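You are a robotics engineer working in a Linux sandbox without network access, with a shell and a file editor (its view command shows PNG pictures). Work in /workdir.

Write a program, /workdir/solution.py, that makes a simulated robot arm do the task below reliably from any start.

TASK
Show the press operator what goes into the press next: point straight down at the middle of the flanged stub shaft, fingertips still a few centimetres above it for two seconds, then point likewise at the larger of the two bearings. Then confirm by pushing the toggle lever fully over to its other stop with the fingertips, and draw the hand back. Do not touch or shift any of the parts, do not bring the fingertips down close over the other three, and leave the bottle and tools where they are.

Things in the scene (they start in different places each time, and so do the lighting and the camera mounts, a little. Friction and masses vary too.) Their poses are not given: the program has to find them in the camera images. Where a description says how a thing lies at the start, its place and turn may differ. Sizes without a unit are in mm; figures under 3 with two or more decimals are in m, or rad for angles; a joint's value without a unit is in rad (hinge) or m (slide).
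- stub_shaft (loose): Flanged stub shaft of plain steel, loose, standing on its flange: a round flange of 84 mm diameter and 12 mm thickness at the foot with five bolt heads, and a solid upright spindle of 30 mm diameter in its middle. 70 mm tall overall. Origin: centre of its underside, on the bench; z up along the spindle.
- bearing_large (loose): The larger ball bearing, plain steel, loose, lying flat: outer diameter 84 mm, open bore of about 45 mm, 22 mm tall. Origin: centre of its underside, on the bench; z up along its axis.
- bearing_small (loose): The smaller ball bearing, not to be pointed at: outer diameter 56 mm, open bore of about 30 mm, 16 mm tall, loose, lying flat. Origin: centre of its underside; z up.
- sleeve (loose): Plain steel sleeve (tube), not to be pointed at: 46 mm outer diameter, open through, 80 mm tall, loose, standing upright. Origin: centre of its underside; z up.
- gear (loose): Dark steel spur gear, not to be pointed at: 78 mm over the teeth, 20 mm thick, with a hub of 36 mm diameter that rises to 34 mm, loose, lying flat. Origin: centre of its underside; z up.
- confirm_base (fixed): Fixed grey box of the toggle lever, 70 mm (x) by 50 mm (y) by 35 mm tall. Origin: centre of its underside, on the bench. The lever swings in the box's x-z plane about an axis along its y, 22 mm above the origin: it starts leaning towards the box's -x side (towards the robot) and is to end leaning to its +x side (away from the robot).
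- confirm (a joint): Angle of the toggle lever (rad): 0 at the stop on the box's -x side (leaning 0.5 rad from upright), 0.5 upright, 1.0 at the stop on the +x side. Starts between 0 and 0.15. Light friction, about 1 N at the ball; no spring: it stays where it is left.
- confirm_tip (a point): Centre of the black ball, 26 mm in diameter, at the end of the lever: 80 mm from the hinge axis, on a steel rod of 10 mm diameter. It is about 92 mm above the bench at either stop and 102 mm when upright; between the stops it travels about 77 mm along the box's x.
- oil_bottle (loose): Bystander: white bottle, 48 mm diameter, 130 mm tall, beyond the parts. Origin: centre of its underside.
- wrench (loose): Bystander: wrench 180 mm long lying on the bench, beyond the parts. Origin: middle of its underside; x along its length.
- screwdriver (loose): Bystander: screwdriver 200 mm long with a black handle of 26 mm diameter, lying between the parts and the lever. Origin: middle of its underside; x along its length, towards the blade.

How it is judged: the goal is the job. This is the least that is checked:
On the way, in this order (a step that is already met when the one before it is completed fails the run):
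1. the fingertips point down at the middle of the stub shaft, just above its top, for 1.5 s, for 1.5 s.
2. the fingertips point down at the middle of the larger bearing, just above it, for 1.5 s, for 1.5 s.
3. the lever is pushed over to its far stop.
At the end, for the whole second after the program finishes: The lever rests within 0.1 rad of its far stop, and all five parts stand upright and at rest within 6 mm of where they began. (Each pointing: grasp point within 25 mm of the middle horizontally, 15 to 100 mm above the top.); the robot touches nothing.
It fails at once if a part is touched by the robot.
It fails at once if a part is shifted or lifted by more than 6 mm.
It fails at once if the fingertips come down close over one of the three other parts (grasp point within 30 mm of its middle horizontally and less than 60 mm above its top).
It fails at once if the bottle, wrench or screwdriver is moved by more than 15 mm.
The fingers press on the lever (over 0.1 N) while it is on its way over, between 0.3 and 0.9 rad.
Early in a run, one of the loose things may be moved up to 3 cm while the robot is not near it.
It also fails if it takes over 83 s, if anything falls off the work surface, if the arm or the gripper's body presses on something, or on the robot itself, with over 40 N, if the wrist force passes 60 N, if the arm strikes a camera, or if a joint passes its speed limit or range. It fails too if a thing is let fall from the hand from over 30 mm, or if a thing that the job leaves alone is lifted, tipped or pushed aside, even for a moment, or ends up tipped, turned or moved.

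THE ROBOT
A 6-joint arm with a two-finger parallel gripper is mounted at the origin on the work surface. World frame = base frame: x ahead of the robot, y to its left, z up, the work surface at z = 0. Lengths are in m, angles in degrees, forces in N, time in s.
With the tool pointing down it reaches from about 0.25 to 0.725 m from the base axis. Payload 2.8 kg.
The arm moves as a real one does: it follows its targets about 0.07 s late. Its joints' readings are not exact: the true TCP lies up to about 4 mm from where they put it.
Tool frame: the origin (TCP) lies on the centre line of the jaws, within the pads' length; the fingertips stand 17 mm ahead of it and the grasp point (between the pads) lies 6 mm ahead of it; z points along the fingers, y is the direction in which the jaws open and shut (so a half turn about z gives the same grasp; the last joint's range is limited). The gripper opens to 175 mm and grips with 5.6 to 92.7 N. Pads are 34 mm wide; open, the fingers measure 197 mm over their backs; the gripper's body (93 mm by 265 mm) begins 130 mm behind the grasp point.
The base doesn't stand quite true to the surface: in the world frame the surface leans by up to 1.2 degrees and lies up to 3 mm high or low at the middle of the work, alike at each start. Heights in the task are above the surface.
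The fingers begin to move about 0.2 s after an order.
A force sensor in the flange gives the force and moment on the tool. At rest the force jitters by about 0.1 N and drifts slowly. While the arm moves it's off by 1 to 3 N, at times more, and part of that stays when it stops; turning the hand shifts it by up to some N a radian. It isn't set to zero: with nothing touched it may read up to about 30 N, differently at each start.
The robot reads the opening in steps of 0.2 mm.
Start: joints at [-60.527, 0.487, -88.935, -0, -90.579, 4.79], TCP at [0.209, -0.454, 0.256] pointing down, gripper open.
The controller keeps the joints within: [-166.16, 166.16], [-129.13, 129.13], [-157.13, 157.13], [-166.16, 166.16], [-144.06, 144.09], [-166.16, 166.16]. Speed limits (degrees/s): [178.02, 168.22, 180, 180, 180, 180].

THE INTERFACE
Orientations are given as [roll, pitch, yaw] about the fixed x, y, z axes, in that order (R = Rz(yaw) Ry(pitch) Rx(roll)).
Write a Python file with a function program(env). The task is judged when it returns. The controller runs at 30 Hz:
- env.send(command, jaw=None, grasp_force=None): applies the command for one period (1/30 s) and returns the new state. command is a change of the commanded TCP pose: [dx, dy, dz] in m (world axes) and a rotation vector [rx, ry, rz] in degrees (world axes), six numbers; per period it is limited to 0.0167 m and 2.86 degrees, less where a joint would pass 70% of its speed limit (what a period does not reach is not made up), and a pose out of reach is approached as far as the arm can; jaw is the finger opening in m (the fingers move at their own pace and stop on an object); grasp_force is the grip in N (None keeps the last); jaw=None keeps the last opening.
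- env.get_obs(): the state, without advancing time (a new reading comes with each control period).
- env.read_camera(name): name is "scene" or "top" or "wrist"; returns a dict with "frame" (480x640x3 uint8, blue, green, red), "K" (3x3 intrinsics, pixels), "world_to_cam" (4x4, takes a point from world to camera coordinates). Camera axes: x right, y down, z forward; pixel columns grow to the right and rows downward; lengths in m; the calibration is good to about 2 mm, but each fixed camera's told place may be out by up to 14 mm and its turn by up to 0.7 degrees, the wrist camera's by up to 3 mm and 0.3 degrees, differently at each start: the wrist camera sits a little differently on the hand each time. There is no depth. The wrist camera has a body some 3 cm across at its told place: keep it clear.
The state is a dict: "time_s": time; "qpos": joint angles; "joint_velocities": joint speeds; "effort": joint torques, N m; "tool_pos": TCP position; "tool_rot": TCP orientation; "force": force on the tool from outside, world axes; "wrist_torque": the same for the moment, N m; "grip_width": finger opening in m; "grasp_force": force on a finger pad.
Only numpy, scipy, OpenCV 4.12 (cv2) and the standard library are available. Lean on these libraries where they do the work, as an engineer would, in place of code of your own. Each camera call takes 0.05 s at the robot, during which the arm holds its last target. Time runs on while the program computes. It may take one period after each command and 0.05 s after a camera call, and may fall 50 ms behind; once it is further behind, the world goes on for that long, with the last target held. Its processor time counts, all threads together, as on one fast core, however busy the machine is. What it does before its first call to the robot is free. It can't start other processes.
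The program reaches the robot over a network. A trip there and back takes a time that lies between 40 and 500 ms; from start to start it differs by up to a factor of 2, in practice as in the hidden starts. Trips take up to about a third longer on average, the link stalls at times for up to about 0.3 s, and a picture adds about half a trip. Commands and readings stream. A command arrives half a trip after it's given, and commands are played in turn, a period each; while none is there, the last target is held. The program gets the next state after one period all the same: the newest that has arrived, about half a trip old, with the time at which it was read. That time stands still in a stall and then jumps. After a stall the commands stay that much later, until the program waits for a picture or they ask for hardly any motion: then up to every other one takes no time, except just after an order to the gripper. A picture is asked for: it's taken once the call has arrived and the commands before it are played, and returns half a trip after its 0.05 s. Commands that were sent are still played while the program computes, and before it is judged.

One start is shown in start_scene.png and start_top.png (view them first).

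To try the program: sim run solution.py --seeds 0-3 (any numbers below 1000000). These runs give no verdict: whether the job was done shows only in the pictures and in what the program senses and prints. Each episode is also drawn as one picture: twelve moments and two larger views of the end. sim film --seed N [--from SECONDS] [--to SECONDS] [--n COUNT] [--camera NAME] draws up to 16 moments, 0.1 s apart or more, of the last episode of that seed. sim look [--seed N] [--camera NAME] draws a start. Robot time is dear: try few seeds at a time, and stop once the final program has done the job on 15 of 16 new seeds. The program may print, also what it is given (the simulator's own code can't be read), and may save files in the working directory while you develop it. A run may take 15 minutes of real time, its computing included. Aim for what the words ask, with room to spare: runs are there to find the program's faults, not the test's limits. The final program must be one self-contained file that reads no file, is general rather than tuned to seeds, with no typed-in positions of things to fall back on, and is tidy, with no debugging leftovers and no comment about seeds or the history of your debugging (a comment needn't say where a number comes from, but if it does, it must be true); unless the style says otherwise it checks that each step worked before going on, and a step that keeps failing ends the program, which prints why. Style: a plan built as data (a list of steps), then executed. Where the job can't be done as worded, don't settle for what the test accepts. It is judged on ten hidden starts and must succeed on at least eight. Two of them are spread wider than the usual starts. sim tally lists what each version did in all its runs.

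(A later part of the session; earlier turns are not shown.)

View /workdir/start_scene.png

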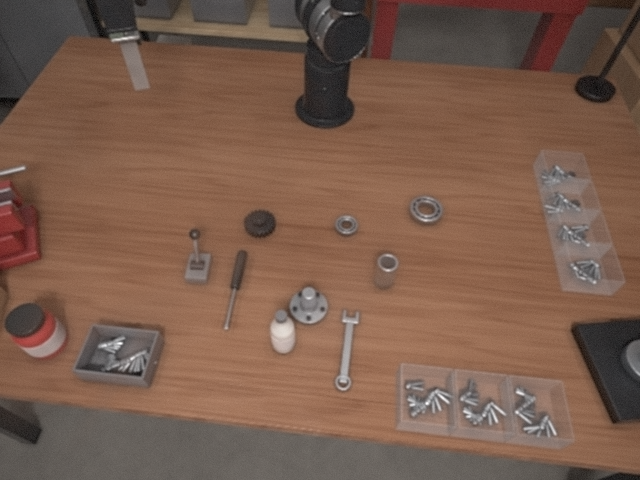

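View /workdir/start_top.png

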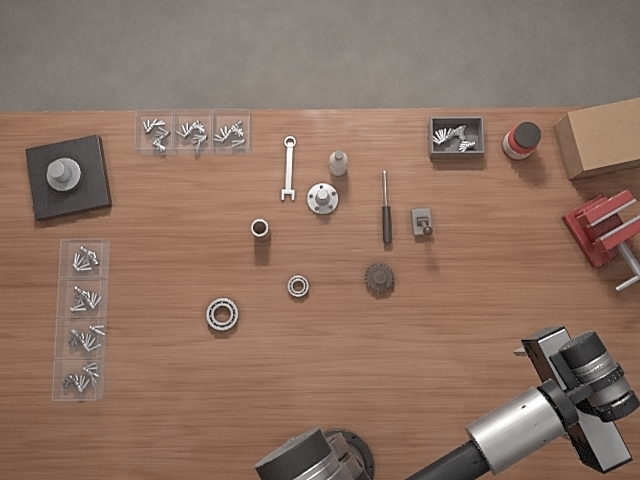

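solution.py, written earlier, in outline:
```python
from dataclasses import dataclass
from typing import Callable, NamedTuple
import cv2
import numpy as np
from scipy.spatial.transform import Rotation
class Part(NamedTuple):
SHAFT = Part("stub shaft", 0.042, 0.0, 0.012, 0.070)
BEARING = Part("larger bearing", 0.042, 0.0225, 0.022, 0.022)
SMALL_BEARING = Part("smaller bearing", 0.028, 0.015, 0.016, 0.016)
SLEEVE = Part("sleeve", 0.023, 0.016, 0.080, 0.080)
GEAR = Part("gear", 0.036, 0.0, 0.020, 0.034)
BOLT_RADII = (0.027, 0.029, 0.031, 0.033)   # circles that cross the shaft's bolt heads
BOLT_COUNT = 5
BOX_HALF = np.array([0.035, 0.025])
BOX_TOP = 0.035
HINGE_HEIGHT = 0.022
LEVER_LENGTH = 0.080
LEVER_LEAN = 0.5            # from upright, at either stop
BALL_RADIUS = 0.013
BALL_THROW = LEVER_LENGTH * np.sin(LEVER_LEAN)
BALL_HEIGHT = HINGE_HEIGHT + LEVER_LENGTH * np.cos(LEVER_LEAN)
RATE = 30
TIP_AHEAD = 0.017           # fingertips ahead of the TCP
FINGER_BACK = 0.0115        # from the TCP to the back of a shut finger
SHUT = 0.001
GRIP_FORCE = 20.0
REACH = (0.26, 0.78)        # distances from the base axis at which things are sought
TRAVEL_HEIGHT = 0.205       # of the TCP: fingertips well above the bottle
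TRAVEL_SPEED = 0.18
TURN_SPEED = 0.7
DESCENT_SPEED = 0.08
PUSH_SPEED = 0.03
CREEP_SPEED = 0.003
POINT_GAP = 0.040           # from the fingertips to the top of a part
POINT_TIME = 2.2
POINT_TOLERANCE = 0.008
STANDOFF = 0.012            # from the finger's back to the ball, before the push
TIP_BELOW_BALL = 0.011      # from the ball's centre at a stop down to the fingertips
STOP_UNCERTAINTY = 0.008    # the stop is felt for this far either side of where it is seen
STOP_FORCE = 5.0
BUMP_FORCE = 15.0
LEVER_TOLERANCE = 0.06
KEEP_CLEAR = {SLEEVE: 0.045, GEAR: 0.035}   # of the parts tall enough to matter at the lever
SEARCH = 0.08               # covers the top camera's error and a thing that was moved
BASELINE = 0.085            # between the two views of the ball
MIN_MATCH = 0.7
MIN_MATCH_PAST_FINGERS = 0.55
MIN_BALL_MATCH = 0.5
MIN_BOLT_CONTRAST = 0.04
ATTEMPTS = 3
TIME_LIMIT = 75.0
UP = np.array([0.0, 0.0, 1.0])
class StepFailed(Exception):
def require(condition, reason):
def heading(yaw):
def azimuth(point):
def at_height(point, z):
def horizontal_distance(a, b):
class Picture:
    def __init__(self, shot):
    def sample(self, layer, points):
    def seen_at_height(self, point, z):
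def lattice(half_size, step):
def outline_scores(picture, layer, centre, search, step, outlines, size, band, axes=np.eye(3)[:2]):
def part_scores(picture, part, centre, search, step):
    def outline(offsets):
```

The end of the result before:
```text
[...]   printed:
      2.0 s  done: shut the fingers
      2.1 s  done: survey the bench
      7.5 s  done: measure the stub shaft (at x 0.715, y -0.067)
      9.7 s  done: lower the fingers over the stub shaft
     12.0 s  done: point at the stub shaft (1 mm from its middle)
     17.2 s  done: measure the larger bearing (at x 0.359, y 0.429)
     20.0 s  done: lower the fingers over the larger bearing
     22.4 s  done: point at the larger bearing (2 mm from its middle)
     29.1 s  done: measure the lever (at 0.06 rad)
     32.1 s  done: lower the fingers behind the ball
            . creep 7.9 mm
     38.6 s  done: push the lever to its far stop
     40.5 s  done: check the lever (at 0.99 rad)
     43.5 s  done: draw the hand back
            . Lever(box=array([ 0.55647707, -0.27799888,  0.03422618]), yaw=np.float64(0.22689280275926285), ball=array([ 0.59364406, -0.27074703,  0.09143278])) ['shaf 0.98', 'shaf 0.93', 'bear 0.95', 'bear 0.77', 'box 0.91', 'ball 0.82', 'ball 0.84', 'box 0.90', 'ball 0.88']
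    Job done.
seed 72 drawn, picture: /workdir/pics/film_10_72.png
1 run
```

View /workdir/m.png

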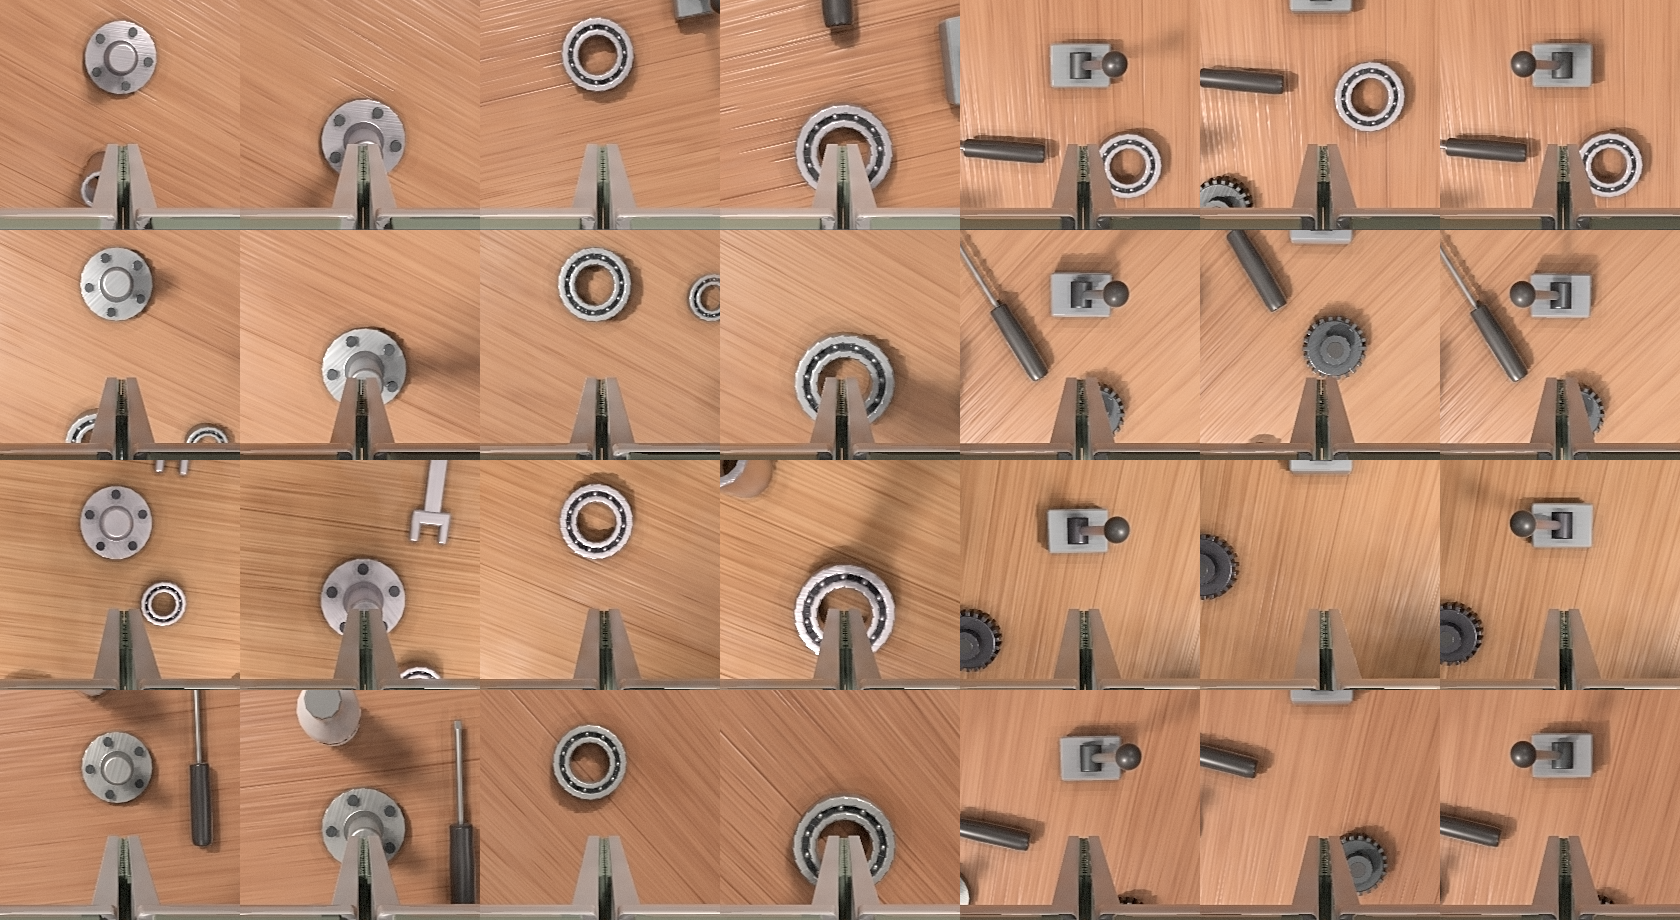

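```bash
cd /workdir; cat > t5.py <<'E'
from solution import *
import pickle,glob
for f in sorted(glob.glob('data/run_*')):
    st,im,(m,d)=pickle.load(open(f,'rb'))
    W=[(c,o) for n,c,o in im if n=='wrist'][1:]
    out=[]
    for part,(c0,o0),(c,o) in ((SHAFT,W[0],W[1]),(BEARING,W[2],W[3])):
        p0,p=Picture(c0),Picture(c)
        a=find_part(p0,part,o['tool_pos'],0.03,0.5);b=find_part(p,part,o['tool_pos'],0.03,0.5)
        # height of the face from its apparent size in the look picture
        zs=np.arange(-0.02,0.021,0.001)
        sc=[part_scores(p0,part._replace(face=part.face+z),a,0.003,0.0005)[1].max() for z in zs]
        z=zs[np.argmax(sc)]
        out.append(round(1000*(o['tool_pos'][2]-0.017-part.top-z)))
    q=np.array([o['qpos'] for c,o in st]);F=np.array([o['force'] for c,o in st]);T=np.array([o['time_s'] for c,o in st])
    print('tip gaps mm',out,'max|q|',np.abs(q).max(0).round(0),'max dF/1s before creep',np.linalg.norm(F[30:m]-F[:m-30],axis=1).max().round(1),'max stall',np.diff(T).max().round(2))
E
python3 t5.py
cat > fault.py <<'E'

_once=set()
def _first(k):
    if k in _once: return False
    _once.add(k); return True
_id=identify
def identify(p):
    pl,y=_id(p)
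    if _first('survey'): del pl['box']
    else: pl[BEARING]=pl[BEARING]+[0.03,0.03,0]
    return pl,y
_fp=find_part
def find_part(p,part,*a):
    c=_fp(p,part,*a)
    return c+[0.02,-0.02,0] if _first('part') else c
_touch=Lever.touching
def _t(self,off):
    if off>0.02 and _first('push'): off-=0.035
    return _touch(self,off)
Lever.touching=_t
E
cat solution.py fault.py > dev_fault.py; sim run dev_fault.py --seeds 128
```

```text
tip gaps mm [33, 37] max|q| [ 61.  25. 102.   0.  91.  48.] max dF/1s before creep 4.9 max stall 1.3
tip gaps mm [29, 41] max|q| [ 61.  14. 105.   0.  91.  69.] max dF/1s before creep 5.1 max stall 1.31
tip gaps mm [33, 44] max|q| [ 61.  39. 112.   0.  94.  90.] max dF/1s before creep 5.7 max stall 1.2
tip gaps mm [34, 38] max|q| [ 61.  29. 112.   0.  91.  42.] max dF/1s before creep 6.8 max stall 1.22
tip gaps mm [31, 33] max|q| [ 61.  36. 118.   0.  92.  66.] max dF/1s before creep 6.5 max stall 1.3
tip gaps mm [37, 29] max|q| [61. 40. 95.  0. 94. 68.] max dF/1s before creep 7.2 max stall 1.38
seed 128: ran (60.45 s, 2.54 s of it while the program computed)
  peaks (forces smoothed over 0.04 s; joint_speed as a share of its limit): {'wrist_N': 7.23, 'joint_speed': 0.38}
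  printed:
      1.9 s  done: shut the fingers
      3.9 s  failed: survey the bench: the top camera does not show the lever
      4.0 s  done: survey the bench
     11.1 s  failed: measure the stub shaft: what was taken for the stub shaft looks like another part
     11.9 s  done: measure the stub shaft (at x 0.423, y 0.366)
     14.2 s  done: lower the fingers over the stub shaft
     16.6 s  done: point at the stub shaft (1 mm from its middle)
     21.0 s  done: measure the larger bearing (at x 0.429, y -0.164)
     23.7 s  done: lower the fingers over the larger bearing
     26.0 s  done: point at the larger bearing (1 mm from its middle)
     30.6 s  done: measure the lever (at 0.09 rad)
     33.5 s  done: lower the fingers behind the ball
     41.7 s  failed: push the lever to its far stop: the lever's far stop was not felt
     44.7 s  done: measure the lever (at 0.64 rad)
     47.6 s  done: lower the fingers behind the ball
     53.6 s  done: push the lever to its far stop
     55.5 s  done: check the lever (at 1.00 rad)
     59.1 s  done: draw the hand back
    Job done.
seed 128 drawn, picture: /workdir/pics/film_11_128.png
1 run
```

```bash
cd /workdir; md5sum solution.py; sim run solution.py --seeds 5000-5003 | tee f1.log | grep -Ev "shut the|survey the bench$|lower the|draw the|printed"
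```

```bash
cd /workdir; cat > cmp.py <<'E'
import sys,glob,subprocess,cv2,numpy as np
rows=[]
for s in range(int(sys.argv[1]),int(sys.argv[2])+1):
    f=subprocess.run(f"sim look --seed {s} --camera top",shell=True,capture_output=True,text=True).stdout.split()[-1]
    a=cv2.resize(cv2.imread(f),(600,450),interpolation=cv2.INTER_AREA)
    b=cv2.imread(glob.glob(f'pics/film_*_{s}.png')[-1])[675:,600:]
    d=np.clip(cv2.absdiff(cv2.GaussianBlur(a,(0,0),1),cv2.GaussianBlur(b,(0,0),1))*4.,0,255).astype(np.uint8)
    rows.append(np.vstack([x[90:350,110:520] for x in (a,b,d)]))
cv2.imwrite('m.png',np.vstack([np.hstack(rows[i:i+4]) for i in range(0,len(rows),4)]))
E
python3 cmp.py 5000 5003
```

View /workdir/m.png

```text
4eab6684e33af8adcceb200a8ced2b4f  solution.py
seed 5000: ran (41.1 s, 1.32 s of it while the program computed)
  peaks (forces smoothed over 0.04 s; joint_speed as a share of its limit): {'wrist_N': 6.6, 'joint_speed': 0.27}
      7.8 s  done: measure the stub shaft (at x 0.602, y 0.146)
     12.3 s  done: point at the stub shaft (1 mm from its middle)
     14.8 s  done: measure the larger bearing (at x 0.392, y 0.151)
     19.9 s  done: point at the larger bearing (1 mm from its middle)
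     25.5 s  done: measure the lever (at 0.04 rad)
     34.1 s  done: push the lever to its far stop
     36.1 s  done: check the lever (at 0.98 rad)
    Job done.
seed 5001: ran (42.04 s, 1.38 s of it while the program computed)
  peaks (forces smoothed over 0.04 s; joint_speed as a share of its limit): {'wrist_N': 6.59, 'joint_speed': 0.32}
      7.5 s  done: measure the stub shaft (at x 0.520, y 0.140)
     11.8 s  done: point at the stub shaft (1 mm from its middle)
     13.9 s  done: measure the larger bearing (at x 0.441, y 0.276)
     19.1 s  done: point at the larger bearing (1 mm from its middle)
     26.0 s  done: measure the lever (at 0.15 rad)
     36.0 s  done: push the lever to its far stop
     38.2 s  done: check the lever (at 0.99 rad)
    Job done.
seed 5002: ran (45.69 s, 1.52 s of it while the program computed)
  peaks (forces smoothed over 0.04 s; joint_speed as a share of its limit): {'wrist_N': 7.61, 'joint_speed': 0.28}
      9.4 s  done: measure the stub shaft (at x 0.519, y 0.384)
     14.3 s  done: point at the stub shaft (1 mm from its middle)
     17.8 s  done: measure the larger bearing (at x 0.530, y 0.041)
     23.3 s  done: point at the larger bearing (0 mm from its middle)
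     29.4 s  done: measure the lever (at 0.04 rad)
     40.0 s  done: push the lever to its far stop
     42.2 s  done: check the lever (at 1.00 rad)
    Job done.
seed 5003: ran (39.54 s, 1.37 s of it while the program computed)
  peaks (forces smoothed over 0.04 s; joint_speed as a share of its limit): {'wrist_N': 6.92, 'joint_speed': 0.38}
      7.4 s  done: measure the stub shaft (at x 0.718, y -0.030)
     12.0 s  done: point at the stub shaft (1 mm from its middle)
     15.0 s  done: measure the larger bearing (at x 0.501, y -0.204)
     20.2 s  done: point at the larger bearing (1 mm from its middle)
     24.7 s  done: measure the lever (at 0.08 rad)
     34.1 s  done: push the lever to its far stop
     36.0 s  done: check the lever (at 1.01 rad)
    Job done.
seed 5000 drawn, picture: /workdir/pics/film_15_5000.png
seed 5001 drawn, picture: /workdir/pics/film_15_5001.png
seed 5002 drawn, picture: /workdir/pics/film_15_5002.png
seed 5003 drawn, picture: /workdir/pics/film_15_5003.png
4 run
```

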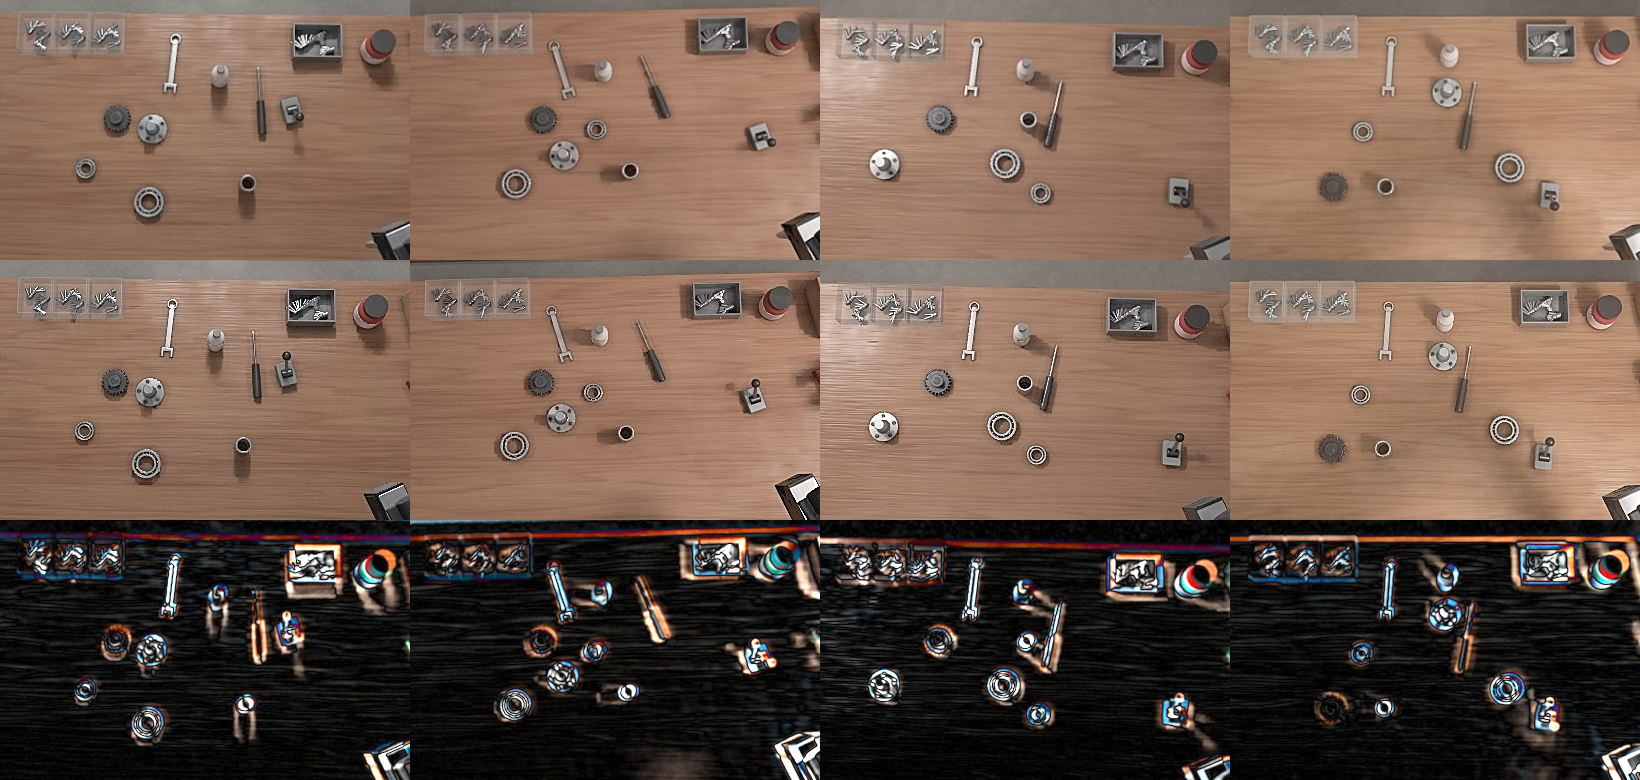

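```bash
cd /workdir; for r in 5004-5007 5008-5011 5012-5015; do sim run solution.py --seeds $r | tee -a f1.log | grep -E "^seed.*ran|peaks|point at|failed|check the|Job|Stop|rror"; done
python3 - <<'E'
s=open('cmp.py').read()
s=s.replace("    d=np.clip","""    g=lambda x:cv2.GaussianBlur(cv2.cvtColor(x,6).astype(np.float32),(0,0),1.5)
    m=np.zeros((450,600),np.uint8);m[100:300,20:580]=1
    H=np.eye(3,dtype=np.float32)
    for k in (15,5,1): _,H=cv2.findTransformECC(g(a),g(b),H,cv2.MOTION_HOMOGRAPHY,(3,80,1e-6),m,k)
    b=cv2.warpPerspective(b,H,(600,450),flags=cv2.INTER_LINEAR|cv2.WARP_INVERSE_MAP)
    d=np.clip""").replace("(a,b,d)","(b,d)").replace("*4.","*3.")
open('cmp.py','w').write(s)
E
python3 cmp.py 5000 5015
```

View /workdir/m.png

```text
seed 5004: ran (42.18 s, 1.34 s of it while the program computed)
  peaks (forces smoothed over 0.04 s; joint_speed as a share of its limit): {'wrist_N': 7.0, 'joint_speed': 0.34}
     12.1 s  done: point at the stub shaft (1 mm from its middle)
     20.9 s  done: point at the larger bearing (2 mm from its middle)
     38.4 s  done: check the lever (at 1.01 rad)
    Job done.
seed 5005: ran (44.58 s, 1.39 s of it while the program computed)
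  peaks (forces smoothed over 0.04 s; joint_speed as a share of its limit): {'wrist_N': 7.37, 'joint_speed': 0.29}
     13.3 s  done: point at the stub shaft (2 mm from its middle)
     21.2 s  done: point at the larger bearing (2 mm from its middle)
     40.6 s  done: check the lever (at 1.00 rad)
    Job done.
seed 5006: ran (42.85 s, 1.53 s of it while the program computed)
  peaks (forces smoothed over 0.04 s; joint_speed as a share of its limit): {'wrist_N': 6.73, 'joint_speed': 0.28}
     12.8 s  done: point at the stub shaft (1 mm from its middle)
     21.1 s  done: point at the larger bearing (1 mm from its middle)
     38.6 s  done: check the lever (at 1.00 rad)
    Job done.
seed 5007: ran (41.32 s, 1.51 s of it while the program computed)
  peaks (forces smoothed over 0.04 s; joint_speed as a share of its limit): {'wrist_N': 7.04, 'joint_speed': 0.29}
     12.4 s  done: point at the stub shaft (1 mm from its middle)
     20.4 s  done: point at the larger bearing (1 mm from its middle)
     36.8 s  done: check the lever (at 0.99 rad)
    Job done.
seed 5008: ran (41.43 s, 1.45 s of it while the program computed)
  peaks (forces smoothed over 0.04 s; joint_speed as a share of its limit): {'wrist_N': 9.09, 'joint_speed': 0.4}
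     13.0 s  done: point at the stub shaft (2 mm from its middle)
     21.8 s  done: point at the larger bearing (1 mm from its middle)
     38.0 s  done: check the lever (at 0.99 rad)
    Job done.
seed 5009: ran (40.31 s, 1.36 s of it while the program computed)
  peaks (forces smoothed over 0.04 s; joint_speed as a share of its limit): {'wrist_N': 8.84, 'joint_speed': 0.28}
     11.4 s  done: point at the stub shaft (1 mm from its middle)
     18.4 s  done: point at the larger bearing (1 mm from its middle)
     37.0 s  done: check the lever (at 1.00 rad)
    Job done.
seed 5010: ran (44.85 s, 1.54 s of it while the program computed)
  peaks (forces smoothed over 0.04 s; joint_speed as a share of its limit): {'wrist_N': 6.91, 'joint_speed': 0.29}
     13.6 s  done: point at the stub shaft (3 mm from its middle)
     22.4 s  done: point at the larger bearing (1 mm from its middle)
     40.7 s  done: check the lever (at 1.01 rad)
    Job done.
seed 5011: ran (42.93 s, 1.34 s of it while the program computed)
  peaks (forces smoothed over 0.04 s; joint_speed as a share of its limit): {'wrist_N': 6.5, 'joint_speed': 0.3}
     13.2 s  done: point at the stub shaft (1 mm from its middle)
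     21.6 s  done: point at the larger bearing (1 mm from its middle)
     38.7 s  done: check the lever (at 1.00 rad)
    Job done.
seed 5012: ran (42.36 s, 1.38 s of it while the program computed)
  peaks (forces smoothed over 0.04 s; joint_speed as a share of its limit): {'wrist_N': 7.36, 'joint_speed': 0.3}
     10.9 s  done: point at the stub shaft (1 mm from its middle)
     20.0 s  done: point at the larger bearing (1 mm from its middle)
     37.7 s  done: check the lever (at 1.01 rad)
    Job done.
seed 5013: ran (39.03 s, 1.48 s of it while the program computed)
  peaks (forces smoothed over 0.04 s; joint_speed as a share of its limit): {'wrist_N': 8.11, 'joint_speed': 0.24}
     10.9 s  done: point at the stub shaft (1 mm from its middle)
     17.5 s  done: point at the larger bearing (1 mm from its middle)
     35.1 s  done: check the lever (at 1.00 rad)
    Job done.
seed 5014: ran (42.24 s, 1.49 s of it while the program computed)
  peaks (forces smoothed over 0.04 s; joint_speed as a share of its limit): {'wrist_N': 7.49, 'joint_speed': 0.36}
     11.8 s  done: point at the stub shaft (1 mm from its middle)
     19.0 s  done: point at the larger bearing (3 mm from its middle)
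     38.9 s  done: check the lever (at 1.01 rad)
    Job done.
seed 5015: ran (43.44 s, 1.38 s of it while the program computed)
  peaks (forces smoothed over 0.04 s; joint_speed as a share of its limit): {'wrist_N': 6.58, 'joint_speed': 0.41}
     13.8 s  done: point at the stub shaft (1 mm from its middle)
     21.9 s  done: point at the larger bearing (1 mm from its middle)
     40.1 s  done: check the lever (at 1.01 rad)
    Job done.
```

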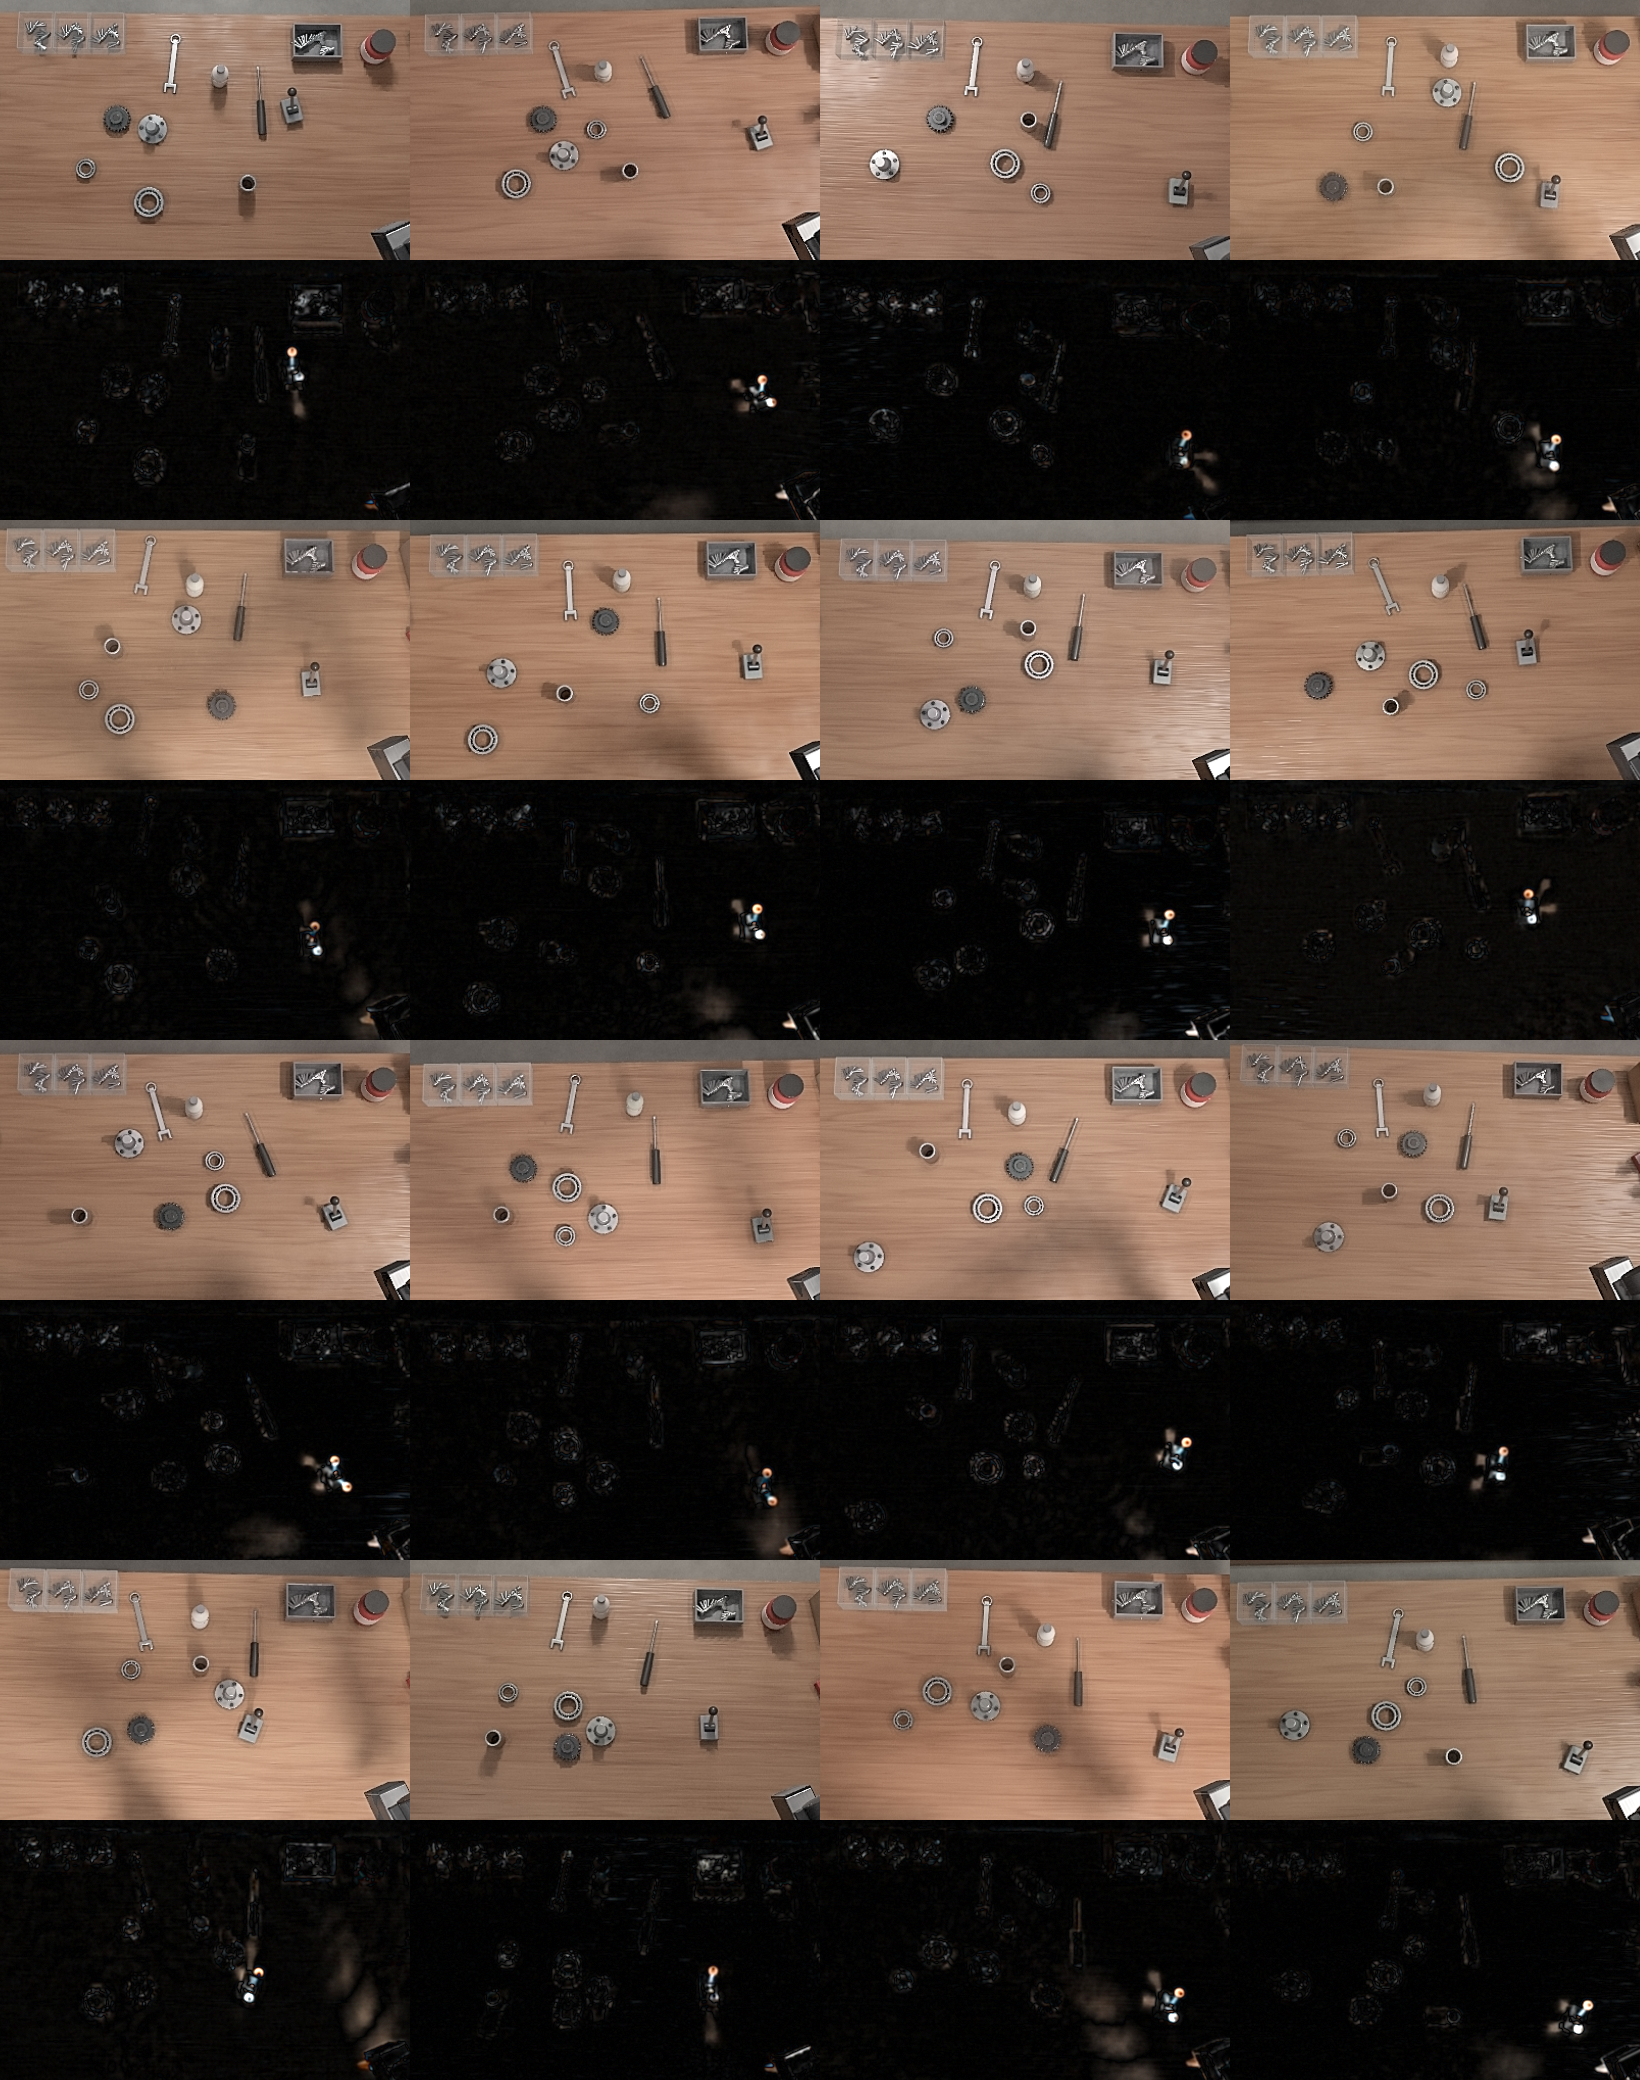

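```bash
cd /workdir; md5sum solution.py; sim tally | tail -40; grep -c "Job done" f1.log; grep -c failed f1.log; grep -nE "seed|pickle|open\(" solution.py; rm -f dev.py dev_fault.py collect.py body1.py probe.py fault.py wrap.py vis.py t?.py an.py cmp.py m.png m2.png; rm -rf tops data __pycache__; ls
```

```text
4eab6684e33af8adcceb200a8ced2b4f  solution.py
version 1, probe.py: 1 runs, on seeds 1; peak wrist force 1 N, highest fall 0 mm, largest shift of a thing to be left alone 0 mm
version 2, collect.py: 3 runs, on seeds 18,29,35; peak wrist force 4 N, highest fall 0 mm, largest shift of a thing to be left alone 0 mm
version 3, dev.py: 2 runs, on seeds 2-3; peak wrist force 8 N, highest fall 0 mm, largest shift of a thing to be left alone 0 mm
version 4, dev.py: 4 runs, on seeds 6,72,115,135; peak wrist force 8 N, highest fall 0 mm, largest shift of a thing to be left alone 0 mm
version 5, dev_fault.py: 1 runs, on seeds 128; peak wrist force 7 N, highest fall 0 mm, largest shift of a thing to be left alone 0 mm
version 6, solution.py as it stands: 16 runs, on seeds 5000-5015; peak wrist force 9 N, highest fall 0 mm, largest shift of a thing to be left alone 0 mm
16
0
f1.log
pics
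solution.py
start_scene.png
start_top.png
```

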